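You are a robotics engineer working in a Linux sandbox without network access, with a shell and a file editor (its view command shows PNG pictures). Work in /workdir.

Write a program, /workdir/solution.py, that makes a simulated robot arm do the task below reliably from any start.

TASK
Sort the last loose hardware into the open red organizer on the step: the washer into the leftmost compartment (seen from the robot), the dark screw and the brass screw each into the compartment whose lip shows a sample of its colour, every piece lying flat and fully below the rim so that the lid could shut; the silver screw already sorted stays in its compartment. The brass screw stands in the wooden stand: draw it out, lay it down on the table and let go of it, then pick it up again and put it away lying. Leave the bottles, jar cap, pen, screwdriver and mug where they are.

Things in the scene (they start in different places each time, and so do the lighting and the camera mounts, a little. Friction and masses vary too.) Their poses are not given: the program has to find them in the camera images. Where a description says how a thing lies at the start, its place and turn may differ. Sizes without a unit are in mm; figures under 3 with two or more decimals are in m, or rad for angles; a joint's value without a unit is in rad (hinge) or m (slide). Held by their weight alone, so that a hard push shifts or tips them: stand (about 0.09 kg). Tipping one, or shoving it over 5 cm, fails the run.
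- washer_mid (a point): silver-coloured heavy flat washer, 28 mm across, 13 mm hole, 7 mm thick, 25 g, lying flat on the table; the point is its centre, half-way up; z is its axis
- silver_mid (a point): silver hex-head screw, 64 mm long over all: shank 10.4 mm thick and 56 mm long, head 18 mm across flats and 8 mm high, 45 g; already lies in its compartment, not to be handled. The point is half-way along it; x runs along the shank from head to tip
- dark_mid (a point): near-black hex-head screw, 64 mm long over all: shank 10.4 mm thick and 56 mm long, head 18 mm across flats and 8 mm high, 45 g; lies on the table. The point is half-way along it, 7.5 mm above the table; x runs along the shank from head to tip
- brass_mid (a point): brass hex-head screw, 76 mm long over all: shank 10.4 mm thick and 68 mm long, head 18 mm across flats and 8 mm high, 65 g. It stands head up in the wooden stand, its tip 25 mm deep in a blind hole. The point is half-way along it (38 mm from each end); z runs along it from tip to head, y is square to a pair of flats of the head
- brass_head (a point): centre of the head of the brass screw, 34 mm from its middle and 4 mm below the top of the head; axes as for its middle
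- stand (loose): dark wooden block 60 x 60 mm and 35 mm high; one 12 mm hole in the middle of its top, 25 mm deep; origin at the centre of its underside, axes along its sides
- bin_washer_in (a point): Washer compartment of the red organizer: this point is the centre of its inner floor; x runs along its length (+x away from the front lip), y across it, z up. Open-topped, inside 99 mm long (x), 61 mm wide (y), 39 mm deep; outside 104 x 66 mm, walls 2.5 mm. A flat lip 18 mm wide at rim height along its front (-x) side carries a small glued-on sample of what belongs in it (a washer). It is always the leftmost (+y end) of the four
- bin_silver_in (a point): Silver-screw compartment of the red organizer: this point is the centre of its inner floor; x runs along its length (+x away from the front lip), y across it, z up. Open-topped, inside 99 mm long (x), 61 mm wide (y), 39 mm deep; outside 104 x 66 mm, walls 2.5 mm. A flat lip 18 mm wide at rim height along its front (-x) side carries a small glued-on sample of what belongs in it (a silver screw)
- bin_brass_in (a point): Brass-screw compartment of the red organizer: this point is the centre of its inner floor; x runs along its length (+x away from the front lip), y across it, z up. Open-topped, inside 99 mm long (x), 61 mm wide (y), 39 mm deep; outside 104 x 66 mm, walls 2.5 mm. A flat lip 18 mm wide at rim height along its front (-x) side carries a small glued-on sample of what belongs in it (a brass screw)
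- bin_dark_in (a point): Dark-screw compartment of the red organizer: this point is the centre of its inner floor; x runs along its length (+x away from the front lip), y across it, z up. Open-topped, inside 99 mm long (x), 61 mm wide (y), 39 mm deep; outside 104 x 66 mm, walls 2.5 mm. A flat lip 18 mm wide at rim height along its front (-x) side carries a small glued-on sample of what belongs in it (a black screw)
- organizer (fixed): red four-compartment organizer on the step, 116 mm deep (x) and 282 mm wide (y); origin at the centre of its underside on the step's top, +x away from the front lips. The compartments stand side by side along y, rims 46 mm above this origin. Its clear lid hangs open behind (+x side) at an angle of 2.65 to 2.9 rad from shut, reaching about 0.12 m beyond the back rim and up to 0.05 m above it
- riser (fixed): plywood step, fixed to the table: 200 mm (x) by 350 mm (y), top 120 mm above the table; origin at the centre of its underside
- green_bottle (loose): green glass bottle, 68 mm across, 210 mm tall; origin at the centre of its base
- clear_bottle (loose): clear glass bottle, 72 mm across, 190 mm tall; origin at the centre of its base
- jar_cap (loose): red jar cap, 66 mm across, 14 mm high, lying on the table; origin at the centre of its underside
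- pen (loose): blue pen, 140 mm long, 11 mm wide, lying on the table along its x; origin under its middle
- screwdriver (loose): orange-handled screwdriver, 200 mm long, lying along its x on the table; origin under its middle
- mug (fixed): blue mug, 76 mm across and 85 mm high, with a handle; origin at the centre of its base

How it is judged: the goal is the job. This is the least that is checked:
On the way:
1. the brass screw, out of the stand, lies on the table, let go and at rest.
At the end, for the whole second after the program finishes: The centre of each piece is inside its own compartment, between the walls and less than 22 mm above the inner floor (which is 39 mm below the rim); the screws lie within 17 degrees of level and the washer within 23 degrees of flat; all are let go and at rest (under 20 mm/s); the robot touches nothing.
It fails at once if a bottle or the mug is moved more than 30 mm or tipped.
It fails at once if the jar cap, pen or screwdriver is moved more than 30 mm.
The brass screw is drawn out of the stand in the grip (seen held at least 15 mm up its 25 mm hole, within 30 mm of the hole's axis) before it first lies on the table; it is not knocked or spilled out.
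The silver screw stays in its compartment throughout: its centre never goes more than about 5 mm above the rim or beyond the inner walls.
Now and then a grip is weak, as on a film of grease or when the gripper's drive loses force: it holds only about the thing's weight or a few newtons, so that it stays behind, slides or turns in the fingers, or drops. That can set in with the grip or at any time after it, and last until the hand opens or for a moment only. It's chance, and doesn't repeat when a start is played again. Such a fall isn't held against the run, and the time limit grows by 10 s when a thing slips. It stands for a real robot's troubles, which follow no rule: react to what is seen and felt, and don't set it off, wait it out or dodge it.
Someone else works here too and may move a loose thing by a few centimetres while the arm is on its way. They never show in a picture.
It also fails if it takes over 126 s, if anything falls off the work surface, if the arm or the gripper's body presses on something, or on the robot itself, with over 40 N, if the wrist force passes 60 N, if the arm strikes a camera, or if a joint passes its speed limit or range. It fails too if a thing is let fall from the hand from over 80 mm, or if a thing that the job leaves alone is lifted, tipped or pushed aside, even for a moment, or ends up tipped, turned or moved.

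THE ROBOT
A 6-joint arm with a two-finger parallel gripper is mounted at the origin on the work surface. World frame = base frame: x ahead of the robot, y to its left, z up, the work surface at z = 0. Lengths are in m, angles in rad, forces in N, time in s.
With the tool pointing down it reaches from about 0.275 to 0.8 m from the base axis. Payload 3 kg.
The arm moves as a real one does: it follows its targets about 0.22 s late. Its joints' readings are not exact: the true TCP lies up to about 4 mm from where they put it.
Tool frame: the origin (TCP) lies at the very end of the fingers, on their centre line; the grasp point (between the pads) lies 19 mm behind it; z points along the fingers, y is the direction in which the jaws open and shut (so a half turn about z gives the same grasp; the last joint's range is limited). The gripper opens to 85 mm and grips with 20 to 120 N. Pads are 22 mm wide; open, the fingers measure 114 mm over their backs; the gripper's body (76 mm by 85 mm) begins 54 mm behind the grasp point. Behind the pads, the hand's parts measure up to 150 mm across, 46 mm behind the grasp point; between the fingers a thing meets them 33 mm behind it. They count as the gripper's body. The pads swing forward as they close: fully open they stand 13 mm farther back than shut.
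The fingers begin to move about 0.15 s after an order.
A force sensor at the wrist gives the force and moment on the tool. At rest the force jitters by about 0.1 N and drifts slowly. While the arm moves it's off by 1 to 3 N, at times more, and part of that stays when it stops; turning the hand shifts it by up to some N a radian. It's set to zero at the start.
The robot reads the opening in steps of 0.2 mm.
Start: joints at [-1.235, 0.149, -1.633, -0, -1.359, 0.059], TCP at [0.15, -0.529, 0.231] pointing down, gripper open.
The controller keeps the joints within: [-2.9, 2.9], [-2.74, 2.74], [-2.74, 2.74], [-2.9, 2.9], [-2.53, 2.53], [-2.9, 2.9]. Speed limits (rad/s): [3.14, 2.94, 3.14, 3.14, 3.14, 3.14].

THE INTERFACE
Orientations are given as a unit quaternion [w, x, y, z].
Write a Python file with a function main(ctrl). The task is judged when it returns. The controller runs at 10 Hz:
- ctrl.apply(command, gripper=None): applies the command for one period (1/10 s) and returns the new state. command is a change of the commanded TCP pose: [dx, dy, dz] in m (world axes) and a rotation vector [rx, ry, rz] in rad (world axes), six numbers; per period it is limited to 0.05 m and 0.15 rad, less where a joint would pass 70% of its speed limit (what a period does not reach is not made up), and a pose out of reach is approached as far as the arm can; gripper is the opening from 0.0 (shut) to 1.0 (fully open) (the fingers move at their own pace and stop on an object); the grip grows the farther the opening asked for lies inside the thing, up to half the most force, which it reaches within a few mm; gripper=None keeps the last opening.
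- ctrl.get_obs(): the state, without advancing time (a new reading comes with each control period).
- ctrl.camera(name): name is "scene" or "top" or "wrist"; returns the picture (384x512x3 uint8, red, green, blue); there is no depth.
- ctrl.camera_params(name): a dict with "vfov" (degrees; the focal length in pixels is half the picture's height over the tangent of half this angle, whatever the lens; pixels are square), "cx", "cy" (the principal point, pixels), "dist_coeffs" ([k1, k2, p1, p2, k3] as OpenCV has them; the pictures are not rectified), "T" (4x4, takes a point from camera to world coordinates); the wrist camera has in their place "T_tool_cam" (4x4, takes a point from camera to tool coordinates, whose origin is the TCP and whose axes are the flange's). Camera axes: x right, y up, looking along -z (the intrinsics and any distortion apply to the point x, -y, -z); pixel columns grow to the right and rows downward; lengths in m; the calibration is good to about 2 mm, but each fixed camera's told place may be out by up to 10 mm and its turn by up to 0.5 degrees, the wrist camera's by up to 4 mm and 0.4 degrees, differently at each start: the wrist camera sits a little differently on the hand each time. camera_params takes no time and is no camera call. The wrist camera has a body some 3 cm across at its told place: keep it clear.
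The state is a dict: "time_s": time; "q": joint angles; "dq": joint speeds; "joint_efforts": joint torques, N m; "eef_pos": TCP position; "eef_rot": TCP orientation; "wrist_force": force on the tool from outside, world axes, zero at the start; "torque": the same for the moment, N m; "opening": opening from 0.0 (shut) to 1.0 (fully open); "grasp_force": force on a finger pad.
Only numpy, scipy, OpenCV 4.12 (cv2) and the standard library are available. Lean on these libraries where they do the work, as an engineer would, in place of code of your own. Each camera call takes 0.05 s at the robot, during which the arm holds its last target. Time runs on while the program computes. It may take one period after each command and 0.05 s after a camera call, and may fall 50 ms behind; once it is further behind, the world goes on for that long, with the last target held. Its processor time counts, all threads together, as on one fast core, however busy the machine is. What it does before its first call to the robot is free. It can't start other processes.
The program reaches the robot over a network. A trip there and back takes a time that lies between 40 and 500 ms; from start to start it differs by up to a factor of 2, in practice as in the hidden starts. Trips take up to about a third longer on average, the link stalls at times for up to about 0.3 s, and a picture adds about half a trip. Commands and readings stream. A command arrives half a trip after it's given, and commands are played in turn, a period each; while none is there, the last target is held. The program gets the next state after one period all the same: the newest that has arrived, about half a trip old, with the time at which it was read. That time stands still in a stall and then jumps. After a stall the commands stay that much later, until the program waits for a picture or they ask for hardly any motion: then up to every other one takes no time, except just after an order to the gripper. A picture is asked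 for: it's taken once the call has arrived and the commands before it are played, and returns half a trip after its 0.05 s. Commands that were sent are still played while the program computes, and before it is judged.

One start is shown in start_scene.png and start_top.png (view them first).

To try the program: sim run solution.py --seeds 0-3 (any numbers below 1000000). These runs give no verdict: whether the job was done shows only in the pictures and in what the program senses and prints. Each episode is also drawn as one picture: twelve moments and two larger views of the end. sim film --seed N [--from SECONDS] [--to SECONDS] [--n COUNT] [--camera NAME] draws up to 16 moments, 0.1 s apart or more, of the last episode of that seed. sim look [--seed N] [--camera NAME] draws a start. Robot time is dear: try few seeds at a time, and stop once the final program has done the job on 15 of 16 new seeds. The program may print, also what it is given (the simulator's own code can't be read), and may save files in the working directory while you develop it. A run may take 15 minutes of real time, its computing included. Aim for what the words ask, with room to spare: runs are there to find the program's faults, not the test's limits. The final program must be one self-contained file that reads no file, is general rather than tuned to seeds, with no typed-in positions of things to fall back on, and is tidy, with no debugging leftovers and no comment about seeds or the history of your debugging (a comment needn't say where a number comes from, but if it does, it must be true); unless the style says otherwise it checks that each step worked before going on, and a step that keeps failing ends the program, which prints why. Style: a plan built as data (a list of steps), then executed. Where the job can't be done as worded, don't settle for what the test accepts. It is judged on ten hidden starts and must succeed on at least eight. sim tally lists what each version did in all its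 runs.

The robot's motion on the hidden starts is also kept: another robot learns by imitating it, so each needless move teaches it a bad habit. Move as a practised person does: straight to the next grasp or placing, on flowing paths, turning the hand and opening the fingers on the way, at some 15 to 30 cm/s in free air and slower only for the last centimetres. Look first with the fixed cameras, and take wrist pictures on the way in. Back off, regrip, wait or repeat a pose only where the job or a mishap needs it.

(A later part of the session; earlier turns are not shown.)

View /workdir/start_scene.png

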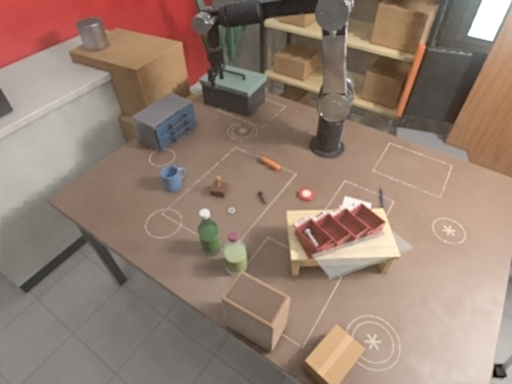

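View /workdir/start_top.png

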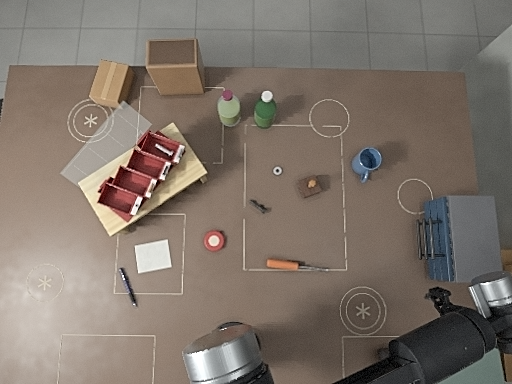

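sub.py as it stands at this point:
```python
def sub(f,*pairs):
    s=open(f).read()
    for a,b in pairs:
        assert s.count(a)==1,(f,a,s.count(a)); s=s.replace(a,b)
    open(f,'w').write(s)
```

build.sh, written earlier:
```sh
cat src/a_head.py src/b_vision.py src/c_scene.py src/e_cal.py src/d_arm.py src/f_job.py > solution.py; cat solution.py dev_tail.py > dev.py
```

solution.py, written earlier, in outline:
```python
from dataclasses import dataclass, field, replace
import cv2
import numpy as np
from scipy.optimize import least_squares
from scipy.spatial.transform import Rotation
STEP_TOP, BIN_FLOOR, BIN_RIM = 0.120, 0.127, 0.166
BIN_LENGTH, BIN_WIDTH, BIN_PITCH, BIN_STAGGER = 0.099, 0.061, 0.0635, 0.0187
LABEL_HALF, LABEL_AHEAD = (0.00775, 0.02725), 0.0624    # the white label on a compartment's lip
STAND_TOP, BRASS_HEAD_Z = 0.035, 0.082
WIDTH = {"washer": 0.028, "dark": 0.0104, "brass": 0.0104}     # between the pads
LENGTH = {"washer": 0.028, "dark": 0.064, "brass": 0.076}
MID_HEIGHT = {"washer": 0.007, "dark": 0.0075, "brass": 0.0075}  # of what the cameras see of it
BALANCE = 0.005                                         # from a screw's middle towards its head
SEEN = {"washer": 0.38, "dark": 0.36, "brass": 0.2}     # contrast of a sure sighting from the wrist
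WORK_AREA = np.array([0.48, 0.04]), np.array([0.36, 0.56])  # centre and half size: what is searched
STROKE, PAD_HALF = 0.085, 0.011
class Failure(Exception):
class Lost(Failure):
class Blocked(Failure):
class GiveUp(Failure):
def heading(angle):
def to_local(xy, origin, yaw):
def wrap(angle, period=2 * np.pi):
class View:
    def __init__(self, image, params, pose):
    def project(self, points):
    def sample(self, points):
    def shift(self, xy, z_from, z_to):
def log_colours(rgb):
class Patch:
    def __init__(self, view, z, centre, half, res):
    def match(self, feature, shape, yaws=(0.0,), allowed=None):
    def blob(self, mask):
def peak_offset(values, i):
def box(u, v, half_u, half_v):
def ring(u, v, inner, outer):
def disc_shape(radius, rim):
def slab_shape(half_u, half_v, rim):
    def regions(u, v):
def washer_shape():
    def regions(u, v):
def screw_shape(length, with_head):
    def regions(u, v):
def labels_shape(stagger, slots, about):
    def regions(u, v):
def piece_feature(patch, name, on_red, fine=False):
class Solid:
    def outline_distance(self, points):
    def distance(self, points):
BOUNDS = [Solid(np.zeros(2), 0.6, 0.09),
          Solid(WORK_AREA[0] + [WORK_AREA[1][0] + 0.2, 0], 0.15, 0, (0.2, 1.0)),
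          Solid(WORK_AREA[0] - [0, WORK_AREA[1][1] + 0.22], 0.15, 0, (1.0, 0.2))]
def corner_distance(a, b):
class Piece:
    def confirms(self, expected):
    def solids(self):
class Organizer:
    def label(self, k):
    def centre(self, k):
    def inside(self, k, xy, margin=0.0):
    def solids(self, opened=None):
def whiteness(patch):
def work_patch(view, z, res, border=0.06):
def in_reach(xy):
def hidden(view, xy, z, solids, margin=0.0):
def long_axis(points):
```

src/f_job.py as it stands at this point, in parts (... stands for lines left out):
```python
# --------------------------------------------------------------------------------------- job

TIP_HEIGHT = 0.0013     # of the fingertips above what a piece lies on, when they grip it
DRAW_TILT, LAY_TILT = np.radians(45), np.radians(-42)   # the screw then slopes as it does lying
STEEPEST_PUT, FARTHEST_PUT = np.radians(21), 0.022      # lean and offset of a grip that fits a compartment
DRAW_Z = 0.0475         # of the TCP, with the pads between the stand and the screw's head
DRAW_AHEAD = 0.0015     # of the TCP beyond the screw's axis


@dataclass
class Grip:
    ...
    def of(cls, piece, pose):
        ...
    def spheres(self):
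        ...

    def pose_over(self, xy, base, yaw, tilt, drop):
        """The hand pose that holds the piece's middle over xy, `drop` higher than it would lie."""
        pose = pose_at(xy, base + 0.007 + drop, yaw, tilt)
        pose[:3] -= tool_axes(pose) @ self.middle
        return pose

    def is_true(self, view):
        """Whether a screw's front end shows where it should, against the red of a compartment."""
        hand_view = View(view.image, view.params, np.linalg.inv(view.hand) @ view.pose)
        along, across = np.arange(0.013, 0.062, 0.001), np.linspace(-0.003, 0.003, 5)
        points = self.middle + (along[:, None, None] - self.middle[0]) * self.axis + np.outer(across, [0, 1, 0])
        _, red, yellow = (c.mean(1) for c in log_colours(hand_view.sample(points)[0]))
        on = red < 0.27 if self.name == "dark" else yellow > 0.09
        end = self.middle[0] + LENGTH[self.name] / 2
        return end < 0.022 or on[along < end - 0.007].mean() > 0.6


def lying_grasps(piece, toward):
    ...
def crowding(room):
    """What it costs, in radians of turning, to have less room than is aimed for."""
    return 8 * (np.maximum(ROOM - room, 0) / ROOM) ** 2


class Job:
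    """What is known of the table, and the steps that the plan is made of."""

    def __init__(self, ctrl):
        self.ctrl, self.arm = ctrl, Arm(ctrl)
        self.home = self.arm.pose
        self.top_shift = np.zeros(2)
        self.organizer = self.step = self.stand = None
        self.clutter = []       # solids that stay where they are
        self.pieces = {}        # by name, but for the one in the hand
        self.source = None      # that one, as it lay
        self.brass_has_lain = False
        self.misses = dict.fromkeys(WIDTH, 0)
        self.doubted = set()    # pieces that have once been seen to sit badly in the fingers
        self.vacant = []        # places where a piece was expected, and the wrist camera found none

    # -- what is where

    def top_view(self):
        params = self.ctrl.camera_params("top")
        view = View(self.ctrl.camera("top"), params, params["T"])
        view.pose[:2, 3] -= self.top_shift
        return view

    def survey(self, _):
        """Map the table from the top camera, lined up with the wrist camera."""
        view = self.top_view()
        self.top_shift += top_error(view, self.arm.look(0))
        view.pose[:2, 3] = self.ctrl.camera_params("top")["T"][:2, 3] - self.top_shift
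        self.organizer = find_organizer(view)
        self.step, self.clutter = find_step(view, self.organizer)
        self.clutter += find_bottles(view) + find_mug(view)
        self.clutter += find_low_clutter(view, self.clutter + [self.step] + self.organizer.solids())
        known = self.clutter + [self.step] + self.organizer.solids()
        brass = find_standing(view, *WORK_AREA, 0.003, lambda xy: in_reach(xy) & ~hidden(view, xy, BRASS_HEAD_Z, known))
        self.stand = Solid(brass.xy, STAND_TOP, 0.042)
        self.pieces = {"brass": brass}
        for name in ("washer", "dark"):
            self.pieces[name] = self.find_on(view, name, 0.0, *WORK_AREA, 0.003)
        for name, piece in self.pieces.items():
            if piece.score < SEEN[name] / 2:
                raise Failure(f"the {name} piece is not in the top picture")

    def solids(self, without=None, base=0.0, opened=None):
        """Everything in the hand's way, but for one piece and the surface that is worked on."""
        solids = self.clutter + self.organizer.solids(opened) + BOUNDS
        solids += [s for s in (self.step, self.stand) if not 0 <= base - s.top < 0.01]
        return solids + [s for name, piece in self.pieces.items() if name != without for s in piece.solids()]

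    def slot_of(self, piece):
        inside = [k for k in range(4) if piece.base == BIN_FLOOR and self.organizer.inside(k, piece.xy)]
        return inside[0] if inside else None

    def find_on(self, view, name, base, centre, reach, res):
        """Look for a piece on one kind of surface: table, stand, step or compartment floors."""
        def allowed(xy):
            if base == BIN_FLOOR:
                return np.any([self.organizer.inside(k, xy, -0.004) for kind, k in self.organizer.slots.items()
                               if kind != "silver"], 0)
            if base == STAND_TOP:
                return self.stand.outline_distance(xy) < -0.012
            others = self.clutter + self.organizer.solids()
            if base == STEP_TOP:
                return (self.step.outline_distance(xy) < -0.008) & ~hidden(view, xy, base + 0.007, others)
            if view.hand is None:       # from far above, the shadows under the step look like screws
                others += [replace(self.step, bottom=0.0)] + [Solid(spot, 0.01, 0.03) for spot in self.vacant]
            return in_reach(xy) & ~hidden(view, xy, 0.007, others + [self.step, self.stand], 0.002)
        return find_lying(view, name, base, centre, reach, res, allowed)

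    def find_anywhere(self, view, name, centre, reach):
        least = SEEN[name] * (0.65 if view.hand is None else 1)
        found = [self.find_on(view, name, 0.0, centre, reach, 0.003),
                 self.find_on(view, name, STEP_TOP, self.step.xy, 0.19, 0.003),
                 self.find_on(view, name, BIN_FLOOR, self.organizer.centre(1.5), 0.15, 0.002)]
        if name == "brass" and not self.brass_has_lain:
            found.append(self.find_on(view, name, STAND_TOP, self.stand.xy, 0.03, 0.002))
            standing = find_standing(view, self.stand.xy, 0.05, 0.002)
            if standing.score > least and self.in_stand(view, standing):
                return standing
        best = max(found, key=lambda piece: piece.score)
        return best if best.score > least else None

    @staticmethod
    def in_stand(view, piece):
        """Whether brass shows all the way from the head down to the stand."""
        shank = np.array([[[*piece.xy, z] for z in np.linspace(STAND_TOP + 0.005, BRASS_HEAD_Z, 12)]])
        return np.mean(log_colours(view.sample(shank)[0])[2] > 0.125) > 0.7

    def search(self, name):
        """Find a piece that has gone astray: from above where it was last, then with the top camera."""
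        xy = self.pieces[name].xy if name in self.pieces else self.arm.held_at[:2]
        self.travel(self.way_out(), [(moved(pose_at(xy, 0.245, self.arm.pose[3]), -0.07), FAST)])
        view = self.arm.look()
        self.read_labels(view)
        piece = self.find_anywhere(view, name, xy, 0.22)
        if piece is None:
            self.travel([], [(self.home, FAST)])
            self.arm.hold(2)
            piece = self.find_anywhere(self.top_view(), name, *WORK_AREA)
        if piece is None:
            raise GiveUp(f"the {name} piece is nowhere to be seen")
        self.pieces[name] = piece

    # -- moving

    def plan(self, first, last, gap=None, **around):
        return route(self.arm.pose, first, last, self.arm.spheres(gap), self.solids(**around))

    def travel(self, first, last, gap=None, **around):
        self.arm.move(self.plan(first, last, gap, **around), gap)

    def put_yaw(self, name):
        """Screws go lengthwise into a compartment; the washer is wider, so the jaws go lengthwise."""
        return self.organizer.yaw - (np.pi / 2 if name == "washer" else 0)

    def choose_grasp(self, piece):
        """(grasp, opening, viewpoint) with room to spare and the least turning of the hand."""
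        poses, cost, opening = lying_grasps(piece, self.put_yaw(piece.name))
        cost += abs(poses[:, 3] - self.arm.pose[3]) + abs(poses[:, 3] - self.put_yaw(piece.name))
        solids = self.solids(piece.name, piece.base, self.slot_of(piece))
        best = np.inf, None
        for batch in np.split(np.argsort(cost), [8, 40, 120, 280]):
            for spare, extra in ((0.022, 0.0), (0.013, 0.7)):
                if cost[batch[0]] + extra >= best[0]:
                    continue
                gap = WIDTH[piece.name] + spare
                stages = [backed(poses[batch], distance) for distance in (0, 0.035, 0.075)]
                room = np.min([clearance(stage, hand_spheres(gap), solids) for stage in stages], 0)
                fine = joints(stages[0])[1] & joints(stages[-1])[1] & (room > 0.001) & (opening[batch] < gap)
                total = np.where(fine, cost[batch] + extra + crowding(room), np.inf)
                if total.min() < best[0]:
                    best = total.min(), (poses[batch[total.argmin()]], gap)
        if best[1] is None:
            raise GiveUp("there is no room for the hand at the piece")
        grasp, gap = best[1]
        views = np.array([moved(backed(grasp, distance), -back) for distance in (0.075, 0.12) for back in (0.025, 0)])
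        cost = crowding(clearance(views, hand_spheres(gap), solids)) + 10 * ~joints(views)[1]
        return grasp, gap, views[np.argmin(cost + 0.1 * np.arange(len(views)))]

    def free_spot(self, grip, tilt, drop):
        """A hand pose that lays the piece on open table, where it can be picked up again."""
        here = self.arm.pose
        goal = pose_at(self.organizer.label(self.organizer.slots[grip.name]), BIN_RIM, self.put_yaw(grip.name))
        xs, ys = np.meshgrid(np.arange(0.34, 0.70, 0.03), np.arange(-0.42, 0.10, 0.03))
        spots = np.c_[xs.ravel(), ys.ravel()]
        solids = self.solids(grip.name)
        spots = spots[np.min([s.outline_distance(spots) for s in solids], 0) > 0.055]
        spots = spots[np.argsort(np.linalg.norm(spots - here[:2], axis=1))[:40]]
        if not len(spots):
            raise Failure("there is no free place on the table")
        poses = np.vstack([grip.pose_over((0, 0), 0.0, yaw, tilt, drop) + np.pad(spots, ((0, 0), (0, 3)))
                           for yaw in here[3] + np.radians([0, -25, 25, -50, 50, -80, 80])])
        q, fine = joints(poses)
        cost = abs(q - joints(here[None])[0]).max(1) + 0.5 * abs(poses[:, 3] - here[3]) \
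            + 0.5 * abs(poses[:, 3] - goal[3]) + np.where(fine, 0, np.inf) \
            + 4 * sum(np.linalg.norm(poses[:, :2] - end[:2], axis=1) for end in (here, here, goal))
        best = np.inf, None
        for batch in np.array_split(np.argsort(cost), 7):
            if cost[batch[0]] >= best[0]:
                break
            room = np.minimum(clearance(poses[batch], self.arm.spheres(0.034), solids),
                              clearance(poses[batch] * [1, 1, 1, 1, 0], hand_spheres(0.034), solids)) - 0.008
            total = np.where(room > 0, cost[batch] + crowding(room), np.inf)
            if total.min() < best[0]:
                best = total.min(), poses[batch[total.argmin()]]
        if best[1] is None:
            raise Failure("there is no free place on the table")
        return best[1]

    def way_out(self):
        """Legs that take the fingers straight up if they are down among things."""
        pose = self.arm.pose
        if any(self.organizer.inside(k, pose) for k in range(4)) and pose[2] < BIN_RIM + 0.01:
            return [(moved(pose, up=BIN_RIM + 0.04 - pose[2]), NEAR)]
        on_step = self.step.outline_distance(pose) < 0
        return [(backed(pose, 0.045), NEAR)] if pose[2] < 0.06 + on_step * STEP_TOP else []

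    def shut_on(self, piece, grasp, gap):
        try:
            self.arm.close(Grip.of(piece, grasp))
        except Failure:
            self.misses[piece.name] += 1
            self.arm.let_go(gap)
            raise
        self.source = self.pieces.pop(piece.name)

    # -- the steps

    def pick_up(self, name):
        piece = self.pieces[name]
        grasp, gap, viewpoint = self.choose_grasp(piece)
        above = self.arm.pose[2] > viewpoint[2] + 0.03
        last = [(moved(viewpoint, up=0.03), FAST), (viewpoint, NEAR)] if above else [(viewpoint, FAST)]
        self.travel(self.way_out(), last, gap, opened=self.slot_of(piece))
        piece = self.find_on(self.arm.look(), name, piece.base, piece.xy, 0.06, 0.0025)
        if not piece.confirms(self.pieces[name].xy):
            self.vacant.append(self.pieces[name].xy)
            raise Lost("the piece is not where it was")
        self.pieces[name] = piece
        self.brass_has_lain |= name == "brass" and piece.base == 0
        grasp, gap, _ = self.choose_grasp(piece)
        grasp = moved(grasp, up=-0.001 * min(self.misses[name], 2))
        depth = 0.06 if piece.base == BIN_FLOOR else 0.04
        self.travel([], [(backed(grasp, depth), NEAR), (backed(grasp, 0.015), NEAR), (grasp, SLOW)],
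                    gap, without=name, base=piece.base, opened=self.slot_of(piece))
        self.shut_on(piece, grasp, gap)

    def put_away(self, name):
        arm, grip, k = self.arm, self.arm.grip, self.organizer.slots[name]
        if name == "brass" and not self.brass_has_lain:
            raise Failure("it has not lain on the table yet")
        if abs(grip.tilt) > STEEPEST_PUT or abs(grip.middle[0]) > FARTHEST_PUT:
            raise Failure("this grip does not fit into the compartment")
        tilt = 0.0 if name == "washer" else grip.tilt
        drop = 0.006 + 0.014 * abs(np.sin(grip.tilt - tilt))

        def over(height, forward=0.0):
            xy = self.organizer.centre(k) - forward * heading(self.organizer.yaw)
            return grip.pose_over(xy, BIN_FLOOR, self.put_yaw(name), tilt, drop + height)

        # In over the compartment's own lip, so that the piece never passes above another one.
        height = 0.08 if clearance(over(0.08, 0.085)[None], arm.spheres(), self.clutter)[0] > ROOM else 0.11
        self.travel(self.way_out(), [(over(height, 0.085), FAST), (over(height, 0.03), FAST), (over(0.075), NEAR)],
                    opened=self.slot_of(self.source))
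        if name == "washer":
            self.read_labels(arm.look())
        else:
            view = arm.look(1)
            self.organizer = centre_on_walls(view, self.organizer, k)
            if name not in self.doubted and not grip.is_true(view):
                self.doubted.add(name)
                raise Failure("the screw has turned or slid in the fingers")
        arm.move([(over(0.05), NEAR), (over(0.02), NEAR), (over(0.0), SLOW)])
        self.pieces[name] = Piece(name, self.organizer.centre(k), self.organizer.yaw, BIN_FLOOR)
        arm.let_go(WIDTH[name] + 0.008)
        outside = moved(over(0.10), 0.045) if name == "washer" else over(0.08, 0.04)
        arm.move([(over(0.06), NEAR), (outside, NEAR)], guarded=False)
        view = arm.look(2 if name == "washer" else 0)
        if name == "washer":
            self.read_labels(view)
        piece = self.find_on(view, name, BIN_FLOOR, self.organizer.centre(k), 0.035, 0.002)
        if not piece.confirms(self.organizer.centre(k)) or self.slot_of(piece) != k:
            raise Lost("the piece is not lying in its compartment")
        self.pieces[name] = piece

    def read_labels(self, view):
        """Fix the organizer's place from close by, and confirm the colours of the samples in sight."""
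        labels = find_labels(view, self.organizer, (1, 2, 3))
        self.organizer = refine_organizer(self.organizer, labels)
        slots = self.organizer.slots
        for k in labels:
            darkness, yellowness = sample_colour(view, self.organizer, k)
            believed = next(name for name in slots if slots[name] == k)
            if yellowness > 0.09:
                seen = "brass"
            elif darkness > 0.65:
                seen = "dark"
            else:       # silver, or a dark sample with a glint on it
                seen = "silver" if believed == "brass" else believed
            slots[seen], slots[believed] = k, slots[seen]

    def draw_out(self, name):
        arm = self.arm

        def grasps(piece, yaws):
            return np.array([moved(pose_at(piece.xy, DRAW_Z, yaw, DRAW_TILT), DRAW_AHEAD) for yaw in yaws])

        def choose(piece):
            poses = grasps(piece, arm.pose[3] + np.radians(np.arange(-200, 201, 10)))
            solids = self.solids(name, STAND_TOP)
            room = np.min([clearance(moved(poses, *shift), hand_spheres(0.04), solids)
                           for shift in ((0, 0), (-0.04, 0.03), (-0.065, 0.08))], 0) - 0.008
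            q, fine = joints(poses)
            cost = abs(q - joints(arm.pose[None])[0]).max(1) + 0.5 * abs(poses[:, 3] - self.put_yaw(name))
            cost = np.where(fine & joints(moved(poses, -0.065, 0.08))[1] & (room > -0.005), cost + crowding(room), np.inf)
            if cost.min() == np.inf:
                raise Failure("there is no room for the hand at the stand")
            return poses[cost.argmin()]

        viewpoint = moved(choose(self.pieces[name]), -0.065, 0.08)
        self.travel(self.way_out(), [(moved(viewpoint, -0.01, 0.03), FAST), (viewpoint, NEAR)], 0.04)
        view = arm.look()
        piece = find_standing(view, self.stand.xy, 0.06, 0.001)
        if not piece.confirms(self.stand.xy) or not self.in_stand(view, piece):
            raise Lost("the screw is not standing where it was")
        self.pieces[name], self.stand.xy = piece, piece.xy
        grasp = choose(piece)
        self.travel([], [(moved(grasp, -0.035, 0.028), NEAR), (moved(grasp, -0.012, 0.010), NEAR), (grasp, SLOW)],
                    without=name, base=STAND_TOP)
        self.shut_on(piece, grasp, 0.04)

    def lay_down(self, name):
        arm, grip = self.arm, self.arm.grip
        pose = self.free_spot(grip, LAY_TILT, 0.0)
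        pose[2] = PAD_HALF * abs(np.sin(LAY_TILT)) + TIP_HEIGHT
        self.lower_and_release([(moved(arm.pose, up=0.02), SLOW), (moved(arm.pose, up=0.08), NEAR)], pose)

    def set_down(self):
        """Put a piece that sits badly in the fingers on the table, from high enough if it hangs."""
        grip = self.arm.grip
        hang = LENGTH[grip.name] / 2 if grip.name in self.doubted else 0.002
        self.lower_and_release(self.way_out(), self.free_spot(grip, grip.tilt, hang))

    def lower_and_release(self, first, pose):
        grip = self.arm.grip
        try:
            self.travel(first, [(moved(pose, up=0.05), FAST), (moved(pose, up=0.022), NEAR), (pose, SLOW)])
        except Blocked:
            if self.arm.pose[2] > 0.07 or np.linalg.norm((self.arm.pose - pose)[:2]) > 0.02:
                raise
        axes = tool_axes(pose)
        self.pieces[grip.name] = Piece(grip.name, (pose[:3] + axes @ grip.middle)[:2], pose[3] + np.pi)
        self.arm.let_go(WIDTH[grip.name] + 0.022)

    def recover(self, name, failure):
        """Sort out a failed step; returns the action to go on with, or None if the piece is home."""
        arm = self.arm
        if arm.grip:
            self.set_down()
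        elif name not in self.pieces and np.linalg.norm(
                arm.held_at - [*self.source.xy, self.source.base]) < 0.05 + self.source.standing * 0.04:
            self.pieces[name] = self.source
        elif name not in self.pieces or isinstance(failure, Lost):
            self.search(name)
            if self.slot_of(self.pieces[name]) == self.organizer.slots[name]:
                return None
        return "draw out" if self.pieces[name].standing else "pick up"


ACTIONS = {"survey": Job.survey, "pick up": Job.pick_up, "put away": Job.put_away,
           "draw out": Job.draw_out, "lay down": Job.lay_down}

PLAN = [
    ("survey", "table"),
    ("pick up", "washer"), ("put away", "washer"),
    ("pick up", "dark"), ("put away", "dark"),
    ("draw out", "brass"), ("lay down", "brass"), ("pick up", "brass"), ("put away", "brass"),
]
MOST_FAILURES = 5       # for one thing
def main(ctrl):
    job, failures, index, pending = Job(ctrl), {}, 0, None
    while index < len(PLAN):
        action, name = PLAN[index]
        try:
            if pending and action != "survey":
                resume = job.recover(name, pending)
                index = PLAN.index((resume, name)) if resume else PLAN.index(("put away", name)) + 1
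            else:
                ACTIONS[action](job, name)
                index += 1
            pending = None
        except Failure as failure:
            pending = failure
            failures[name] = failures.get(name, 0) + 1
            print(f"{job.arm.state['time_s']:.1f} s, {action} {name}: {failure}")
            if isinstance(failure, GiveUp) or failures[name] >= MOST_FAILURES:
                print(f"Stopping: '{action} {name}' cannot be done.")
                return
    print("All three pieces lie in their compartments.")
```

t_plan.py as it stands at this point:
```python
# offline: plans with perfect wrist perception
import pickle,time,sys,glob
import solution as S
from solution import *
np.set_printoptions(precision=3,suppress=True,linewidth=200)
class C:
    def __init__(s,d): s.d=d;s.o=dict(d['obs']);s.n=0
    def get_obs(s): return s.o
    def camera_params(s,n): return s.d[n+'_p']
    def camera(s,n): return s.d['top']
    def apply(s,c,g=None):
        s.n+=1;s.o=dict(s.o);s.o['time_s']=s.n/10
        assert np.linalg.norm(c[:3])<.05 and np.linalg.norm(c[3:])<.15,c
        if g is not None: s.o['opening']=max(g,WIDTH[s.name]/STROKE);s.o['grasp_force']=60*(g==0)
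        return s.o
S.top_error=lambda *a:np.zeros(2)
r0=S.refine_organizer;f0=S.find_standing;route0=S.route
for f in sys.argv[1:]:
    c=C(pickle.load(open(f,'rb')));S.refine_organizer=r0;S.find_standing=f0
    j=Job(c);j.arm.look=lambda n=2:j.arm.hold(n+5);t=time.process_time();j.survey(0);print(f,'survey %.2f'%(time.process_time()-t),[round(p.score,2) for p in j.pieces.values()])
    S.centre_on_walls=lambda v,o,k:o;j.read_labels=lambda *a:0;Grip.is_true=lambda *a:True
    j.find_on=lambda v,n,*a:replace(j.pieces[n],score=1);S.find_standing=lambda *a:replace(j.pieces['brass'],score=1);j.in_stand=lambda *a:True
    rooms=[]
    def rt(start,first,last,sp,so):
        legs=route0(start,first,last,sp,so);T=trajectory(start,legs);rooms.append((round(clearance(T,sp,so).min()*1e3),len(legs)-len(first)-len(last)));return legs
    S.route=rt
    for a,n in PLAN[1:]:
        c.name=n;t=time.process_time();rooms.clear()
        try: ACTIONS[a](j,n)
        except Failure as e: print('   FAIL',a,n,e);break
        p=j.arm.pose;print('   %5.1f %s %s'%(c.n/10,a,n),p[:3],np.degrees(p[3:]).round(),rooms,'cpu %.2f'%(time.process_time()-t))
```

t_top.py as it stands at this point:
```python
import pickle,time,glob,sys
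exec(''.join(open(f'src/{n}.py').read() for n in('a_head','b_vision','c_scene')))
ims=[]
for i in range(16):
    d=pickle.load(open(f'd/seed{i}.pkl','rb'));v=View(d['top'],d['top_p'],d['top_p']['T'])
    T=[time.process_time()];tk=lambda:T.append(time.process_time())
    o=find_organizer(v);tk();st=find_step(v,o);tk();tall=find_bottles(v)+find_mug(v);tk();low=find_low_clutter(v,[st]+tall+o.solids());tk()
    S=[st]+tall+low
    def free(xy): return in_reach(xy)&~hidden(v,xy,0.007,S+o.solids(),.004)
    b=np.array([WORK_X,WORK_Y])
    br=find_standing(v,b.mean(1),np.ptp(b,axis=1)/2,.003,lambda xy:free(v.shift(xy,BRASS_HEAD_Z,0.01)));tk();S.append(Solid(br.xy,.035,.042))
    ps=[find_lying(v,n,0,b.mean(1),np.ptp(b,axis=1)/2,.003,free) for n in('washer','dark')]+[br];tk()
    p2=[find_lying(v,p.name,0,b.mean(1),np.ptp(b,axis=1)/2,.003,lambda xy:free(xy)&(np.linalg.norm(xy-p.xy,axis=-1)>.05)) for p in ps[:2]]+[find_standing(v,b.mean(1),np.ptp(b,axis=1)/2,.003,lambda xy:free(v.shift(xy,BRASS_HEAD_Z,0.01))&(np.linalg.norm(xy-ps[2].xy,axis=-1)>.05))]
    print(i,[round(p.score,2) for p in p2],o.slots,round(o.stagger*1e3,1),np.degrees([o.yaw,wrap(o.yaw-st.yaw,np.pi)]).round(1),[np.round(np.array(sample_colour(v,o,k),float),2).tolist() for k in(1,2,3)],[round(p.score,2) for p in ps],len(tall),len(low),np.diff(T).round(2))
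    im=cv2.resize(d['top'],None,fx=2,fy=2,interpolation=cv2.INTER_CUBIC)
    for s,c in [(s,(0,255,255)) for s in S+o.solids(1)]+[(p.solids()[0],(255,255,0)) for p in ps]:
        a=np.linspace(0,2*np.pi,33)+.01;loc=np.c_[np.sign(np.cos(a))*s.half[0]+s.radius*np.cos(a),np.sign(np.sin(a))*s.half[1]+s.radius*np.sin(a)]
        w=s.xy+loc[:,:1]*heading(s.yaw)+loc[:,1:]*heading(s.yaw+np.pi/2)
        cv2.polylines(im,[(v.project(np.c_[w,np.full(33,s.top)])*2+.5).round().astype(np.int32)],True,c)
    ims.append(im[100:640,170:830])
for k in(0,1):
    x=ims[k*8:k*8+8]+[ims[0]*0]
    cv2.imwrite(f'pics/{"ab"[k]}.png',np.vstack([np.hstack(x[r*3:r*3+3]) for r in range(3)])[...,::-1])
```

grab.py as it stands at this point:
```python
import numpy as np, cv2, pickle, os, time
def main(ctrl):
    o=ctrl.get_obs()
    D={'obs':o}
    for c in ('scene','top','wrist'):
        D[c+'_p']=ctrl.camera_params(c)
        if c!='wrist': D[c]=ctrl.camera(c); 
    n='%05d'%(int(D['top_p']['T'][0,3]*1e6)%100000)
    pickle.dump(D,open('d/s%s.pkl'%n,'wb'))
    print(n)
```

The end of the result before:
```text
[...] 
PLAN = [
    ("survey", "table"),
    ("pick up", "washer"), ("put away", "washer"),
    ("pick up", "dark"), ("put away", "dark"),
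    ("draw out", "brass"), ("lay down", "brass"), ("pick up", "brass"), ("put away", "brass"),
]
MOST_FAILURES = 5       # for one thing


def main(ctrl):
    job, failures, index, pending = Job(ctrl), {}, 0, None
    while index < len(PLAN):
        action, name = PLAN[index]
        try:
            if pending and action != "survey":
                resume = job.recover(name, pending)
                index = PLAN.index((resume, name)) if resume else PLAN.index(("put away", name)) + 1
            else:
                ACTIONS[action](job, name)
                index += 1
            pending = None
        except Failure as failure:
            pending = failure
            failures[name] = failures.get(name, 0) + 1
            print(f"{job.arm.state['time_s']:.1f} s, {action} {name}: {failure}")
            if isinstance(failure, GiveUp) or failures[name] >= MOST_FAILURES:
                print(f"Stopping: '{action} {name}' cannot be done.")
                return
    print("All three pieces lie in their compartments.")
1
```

```bash
cd /workdir; python3 - <<'E'
from sub import sub
sub('src/f_job.py',
("    def is_true(self","    def sits_well(self"),("grip.is_true(view)","grip.sits_well(view)"),
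('''        xs, ys = np.meshgrid(np.arange(0.34, 0.70, 0.03), np.arange(-0.42, 0.10, 0.03))
        spots = np.c_[xs.ravel(), ys.ravel()]
        solids = self.solids(grip.name)
        spots = spots[np.min([s.outline_distance(spots) for s in solids], 0) > 0.055]
''','''        spots = here[:2] + 0.03 * np.mgrid[-11:12, -11:12].reshape(2, -1).T
        solids = self.solids(grip.name)
        spots = spots[in_reach(spots) & (np.linalg.norm(spots, axis=1) > 0.36)
                      & (np.min([s.outline_distance(spots) for s in solids], 0) > 0.055)]
'''),
('''        cost = abs(q - joints(here[None])[0]).max(1) + 0.5 * abs(poses[:, 3] - here[3]) \\
            + 0.5 * abs(poses[:, 3] - goal[3]) + np.where(fine, 0, np.inf) \\
            + 4 * sum(np.linalg.norm(poses[:, :2] - end[:2], axis=1) for end in (here, here, goal))
''','''        cost = np.where(fine, abs(q - joints(here[None])[0]).max(1), np.inf)
        for end, weight in ((here, 8), (goal, 4)):
            cost += weight * np.linalg.norm(poses[:, :2] - end[:2], axis=1) + 0.5 * abs(poses[:, 3] - end[3])
'''),
('''    def find_on(self''','''    def is_home(self, piece):
        """Whether a piece lies in its own compartment, with neither end up on a wall."""
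        k, half = self.organizer.slots[piece.name], (LENGTH[piece.name] / 2 - 0.006) * heading(piece.yaw)
        return piece.base == BIN_FLOOR and all(self.organizer.inside(k, piece.xy + s * half) for s in (1, -1))

    def find_on(self'''),
("or self.slot_of(piece) != k:","or not self.is_home(piece):"),
("if self.slot_of(self.pieces[name]) == self.organizer.slots[name]:","if self.is_home(self.pieces[name]):"),
('''    def plan(self, first, last, gap=None, **around):
        return route(self.arm.pose, first, last, self.arm.spheres(gap), self.solids(**around))

    def travel(self, first, last, gap=None, **around):
        self.arm.move(self.plan(first, last, gap, **around), gap)
''','''    def travel(self, first, last, gap=None, **around):
        self.arm.move(route(self.arm.pose, first, last, self.arm.spheres(gap), self.solids(**around)), gap)
'''),
("take the fingers straight up if","take the fingers straight out if"),
("STEEPEST_PUT, FARTHEST_PUT =","DRAW_GAP, DRAW_VIEW = 0.04, (-0.065, 0.08)              # opening; the viewpoint, from the grasp\nSTEEPEST_PUT, FARTHEST_PUT ="),
('''                print(f"Stopping: '{action} {name}' cannot be done.")''','''                print(f"Stopping: '{action} {name}' cannot be done, because {failure}.")'''),
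("brass = find_standing(view, *WORK_AREA, 0.003, lambda xy: in_reach(xy) & ~hidden(view, xy, BRASS_HEAD_Z, known))","brass = find_standing(view, *WORK_AREA, 0.003,\n                              lambda xy: in_reach(xy) & ~hidden(view, xy, BRASS_HEAD_Z, known))"))
s=open('src/f_job.py').read()
a=s.index("    def draw_out(");b=s.index("    def lay_down(")
s=s[:a]+'''    def draw_out(self, name):
        """Grip the standing screw with the hand leaning, so that a quarter turn will lay it flat."""
        viewpoint = moved(self.choose_draw(self.pieces[name]), *DRAW_VIEW)
        self.travel(self.way_out(), [(moved(viewpoint, -0.01, 0.03), FAST), (viewpoint, NEAR)], DRAW_GAP)
        view = self.arm.look()
        piece = find_standing(view, self.stand.xy, 0.06, 0.001)
        if not piece.confirms(self.stand.xy) or not self.in_stand(view, piece):
            raise Lost("the screw is not standing where it was")
        self.pieces[name], self.stand.xy = piece, piece.xy
        grasp = self.choose_draw(piece)
        self.travel([], [(moved(grasp, -0.035, 0.028), NEAR), (moved(grasp, -0.012, 0.010), NEAR), (grasp, SLOW)],
                    without=name, base=STAND_TOP)
        self.shut_on(piece, grasp, DRAW_GAP)

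'''+s[b:]
s=s.replace('''    def free_spot(''','''    def choose_draw(self, piece):
        """The side from which to take the standing screw."""
        here, solids = self.arm.pose, self.solids(piece.name, STAND_TOP)
        yaws = here[3] + np.radians(np.arange(-200, 201, 10))
        poses = moved([pose_at(piece.xy, DRAW_Z, yaw, DRAW_TILT) for yaw in yaws], DRAW_AHEAD)
        room = np.min([clearance(moved(poses, *shift), hand_spheres(DRAW_GAP), solids)
                       for shift in ((0, 0), (-0.04, 0.03), DRAW_VIEW)], 0)
        q, fine = joints(poses)
        fine &= joints(moved(poses, *DRAW_VIEW))[1] & (room > 0.003)
        if not fine.any():
            raise GiveUp("there is no room for the hand at the stand")
        cost = abs(q - joints(here[None])[0]).max(1) + 0.5 * abs(yaws - self.put_yaw(piece.name))
        return poses[np.where(fine, cost + crowding(room - 0.008), np.inf).argmin()]

    def free_spot(''')
s=s.replace('''    def lay_down(self, name):
''','''    def lay_down(self, name):
        """Draw the screw straight up out of its hole, turn it level and lay it on the table."""
''').replace('''    def pick_up(self, name):
''','''    def pick_up(self, name):
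        """Go to a lying piece, fix its place on the way in, and grip it."""
''').replace('''    def put_away(self, name):
''','''    def put_away(self, name):
        """Carry the piece to its compartment, lower it in, and see on the way out that it lies there."""
''')
s=s.replace("draw_out","take_standing").replace('"draw out"','"take standing"').replace("lay_down","draw_and_lay").replace('"lay down"','"draw and lay"')
open('src/f_job.py','w').write(s)
sub('t_plan.py',("Grip.is_true","Grip.sits_well"),("print('   %5.1f","j.is_home=lambda p:True;print('   %5.1f"),("j.read_labels=","j.is_home=lambda p:True;j.read_labels="))
E
sh build.sh; mkdir -p g; sed -i "s#d/s%s.pkl#g/s%s.pkl#; s/for c in ('scene','top','wrist')/for c in ('top','wrist')/" grab.py; sim run grab.py --seeds 200-223 | tail -1
cat > t_new.py <<'E'
import pickle,glob,solution as S
from solution import *
ims=[]
for f in sorted(glob.glob('g/*.pkl')):
    d=pickle.load(open(f,'rb'))
    class C:
        get_obs=lambda s:d['obs'];camera_params=lambda s,n:d[n+'_p'];camera=lambda s,n:d['top']
    S.top_error=lambda *a:np.zeros(2);j=Job(C());j.survey(0);v=j.top_view();o=j.organizer
    ps=list(j.pieces.values());sec=[]
    for p in ps[1:]: j.vacant=[p.xy];sec.append(round(j.find_on(v,p.name,0,*WORK_AREA,.003).score,2))
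    print(f,[round(p.score,2) for p in ps],sec,len(j.clutter),round(o.stagger,4))
    im=cv2.resize(d['top'],None,fx=1.6,fy=1.6,interpolation=cv2.INTER_CUBIC)
    for s,c in [(s,(0,255,255)) for s in j.clutter[2:]+[j.step]+o.solids()[:4]]+[(p.solids()[0],(255,255,0)) for p in ps]:
        a=np.linspace(0,2*np.pi,33)+.01;loc=np.c_[np.sign(np.cos(a))*s.half[0]+s.radius*np.cos(a),np.sign(np.sin(a))*s.half[1]+s.radius*np.sin(a)]
        w=s.xy+loc[:,:1]*heading(s.yaw)+loc[:,1:]*heading(s.yaw+np.pi/2)
        cv2.polylines(im,[(v.project(np.c_[w,np.full(33,s.top)])*1.6+.3).round().astype(np.int32)],True,c)
    for n,k in o.slots.items(): cv2.putText(im,n[0],(v.project(np.r_[o.label(k)-.03*heading(o.yaw),.166])*1.6).astype(int),0,.5,(0,0,255),2)
    ims.append(im[90:520,150:660])
for k in(0,1):
    x=ims[k*12:k*12+12]
    cv2.imwrite(f'pics/{"ab"[k]}.png',np.vstack([np.hstack(x[r*4:r*4+4]) for r in range(3)])[...,::-1])
E
python3 t_new.py; python3 t_plan.py g/*.pkl d/seed{2,7,11,12}.pkl > /tmp/o; grep -E "FAIL|Error" /tmp/o; grep -E "put away brass" /tmp/o | cut -c1-9 | xargs; grep -E "pick up (washer|dark)|take st|put away" /tmp/o | grep -E "\((-?[0-9]|1[0-5]),"
```

View /workdir/pics/a.png

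View /workdir/pics/b.png

```text
24 run
g/s02589.pkl [0.18, 0.7, 0.49] [0.17, 0.26] 12 0.0186
g/s02683.pkl [0.18, 0.56, 0.37] [0.13, 0.14] 12 0.0186
g/s03753.pkl [0.17, 0.55, 0.35] [0.15, 0.15] 11 0.0186
g/s05963.pkl [0.19, 0.62, 0.46] [0.19, 0.21] 12 0.0186
g/s06016.pkl [0.18, 0.65, 0.51] [0.17, 0.18] 12 0.0187
g/s07423.pkl [0.15, 0.63, 0.43] [0.21, 0.21] 12 0.0186
g/s08083.pkl [0.16, 0.68, 0.38] [0.12, 0.15] 12 0.0186
g/s13366.pkl [0.16, 0.58, 0.45] [0.2, 0.19] 12 0.0186
g/s16642.pkl [0.17, 0.76, 0.39] [0.16, 0.18] 12 0.0186
g/s17097.pkl [0.16, 0.6, 0.51] [0.16, 0.26] 12 0.0186
g/s17633.pkl [0.2, 0.66, 0.48] [0.18, 0.17] 12 0.0187
g/s18813.pkl [0.15, 0.6, 0.27] [0.17, 0.2] 12 0.0186
g/s22943.pkl [0.18, 0.53, 0.34] [0.13, 0.17] 12 0.0186
g/s23069.pkl [0.18, 0.61, 0.58] [0.24, 0.55] 12 0.0187
g/s24068.pkl [0.19, 0.51, 0.55] [0.13, 0.2] 12 0.0187
g/s26163.pkl [0.18, 0.65, 0.43] [0.27, 0.21] 12 0.0185
g/s26213.pkl [0.16, 0.64, 0.37] [0.23, 0.21] 12 0.0186
g/s86400.pkl [0.18, 0.53, 0.35] [0.16, 0.13] 12 0.0186
g/s88514.pkl [0.18, 0.59, 0.36] [0.18, 0.17] 12 0.0186
g/s90938.pkl [0.16, 0.52, 0.46] [0.19, 0.18] 12 0.0186
g/s93012.pkl [0.14, 0.63, 0.48] [0.17, 0.21] 12 0.0186
g/s93478.pkl [0.2, 0.6, 0.55] [0.16, 0.3] 12 0.0187
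g/s93925.pkl [0.18, 0.52, 0.24] [0.09, 0.14] 12 0.0186
g/s96218.pkl [0.17, 0.58, 0.33] [0.13, 0.19] 12 0.0186
   FAIL pick up dark there is no room for the hand at the piece
42.0 42.3 43.5 41.6 43.2 42.5 42.5 42.6 41.2 42.2 43.1 40.9 42.6 41.6 41.8 41.6 43.7 42.1 41.7 42.2 43.3 41.3 42.6 42.4 42.5 42.7 41.8
    16.5 pick up dark [ 0.497 -0.151  0.001] [-60.   0.] [(15, 0), (36, 0)] cpu 0.10
    16.7 pick up dark [ 0.381 -0.174  0.001] [48.  0.] [(31, 0), (14, 0)] cpu 0.16
    23.8 put away dark [0.57  0.134 0.214] [71.  0.] [(10, 0)] cpu 0.07
    16.2 pick up dark [ 0.549 -0.085  0.003] [48. 10.] [(15, 0), (26, 0)] cpu 0.05
    42.1 put away brass [0.513 0.236 0.214] [59.  0.] [(9, 0)] cpu 0.08
    43.3 put away brass [0.525 0.308 0.214] [65.  0.] [(11, 0)] cpu 0.07
    23.6 put away dark [0.602 0.115 0.214] [65.  0.] [(14, 0)] cpu 0.05
    17.5 pick up dark [ 0.445 -0.047  0.003] [48. 10.] [(14, 0), (23, 0)] cpu 0.13
```

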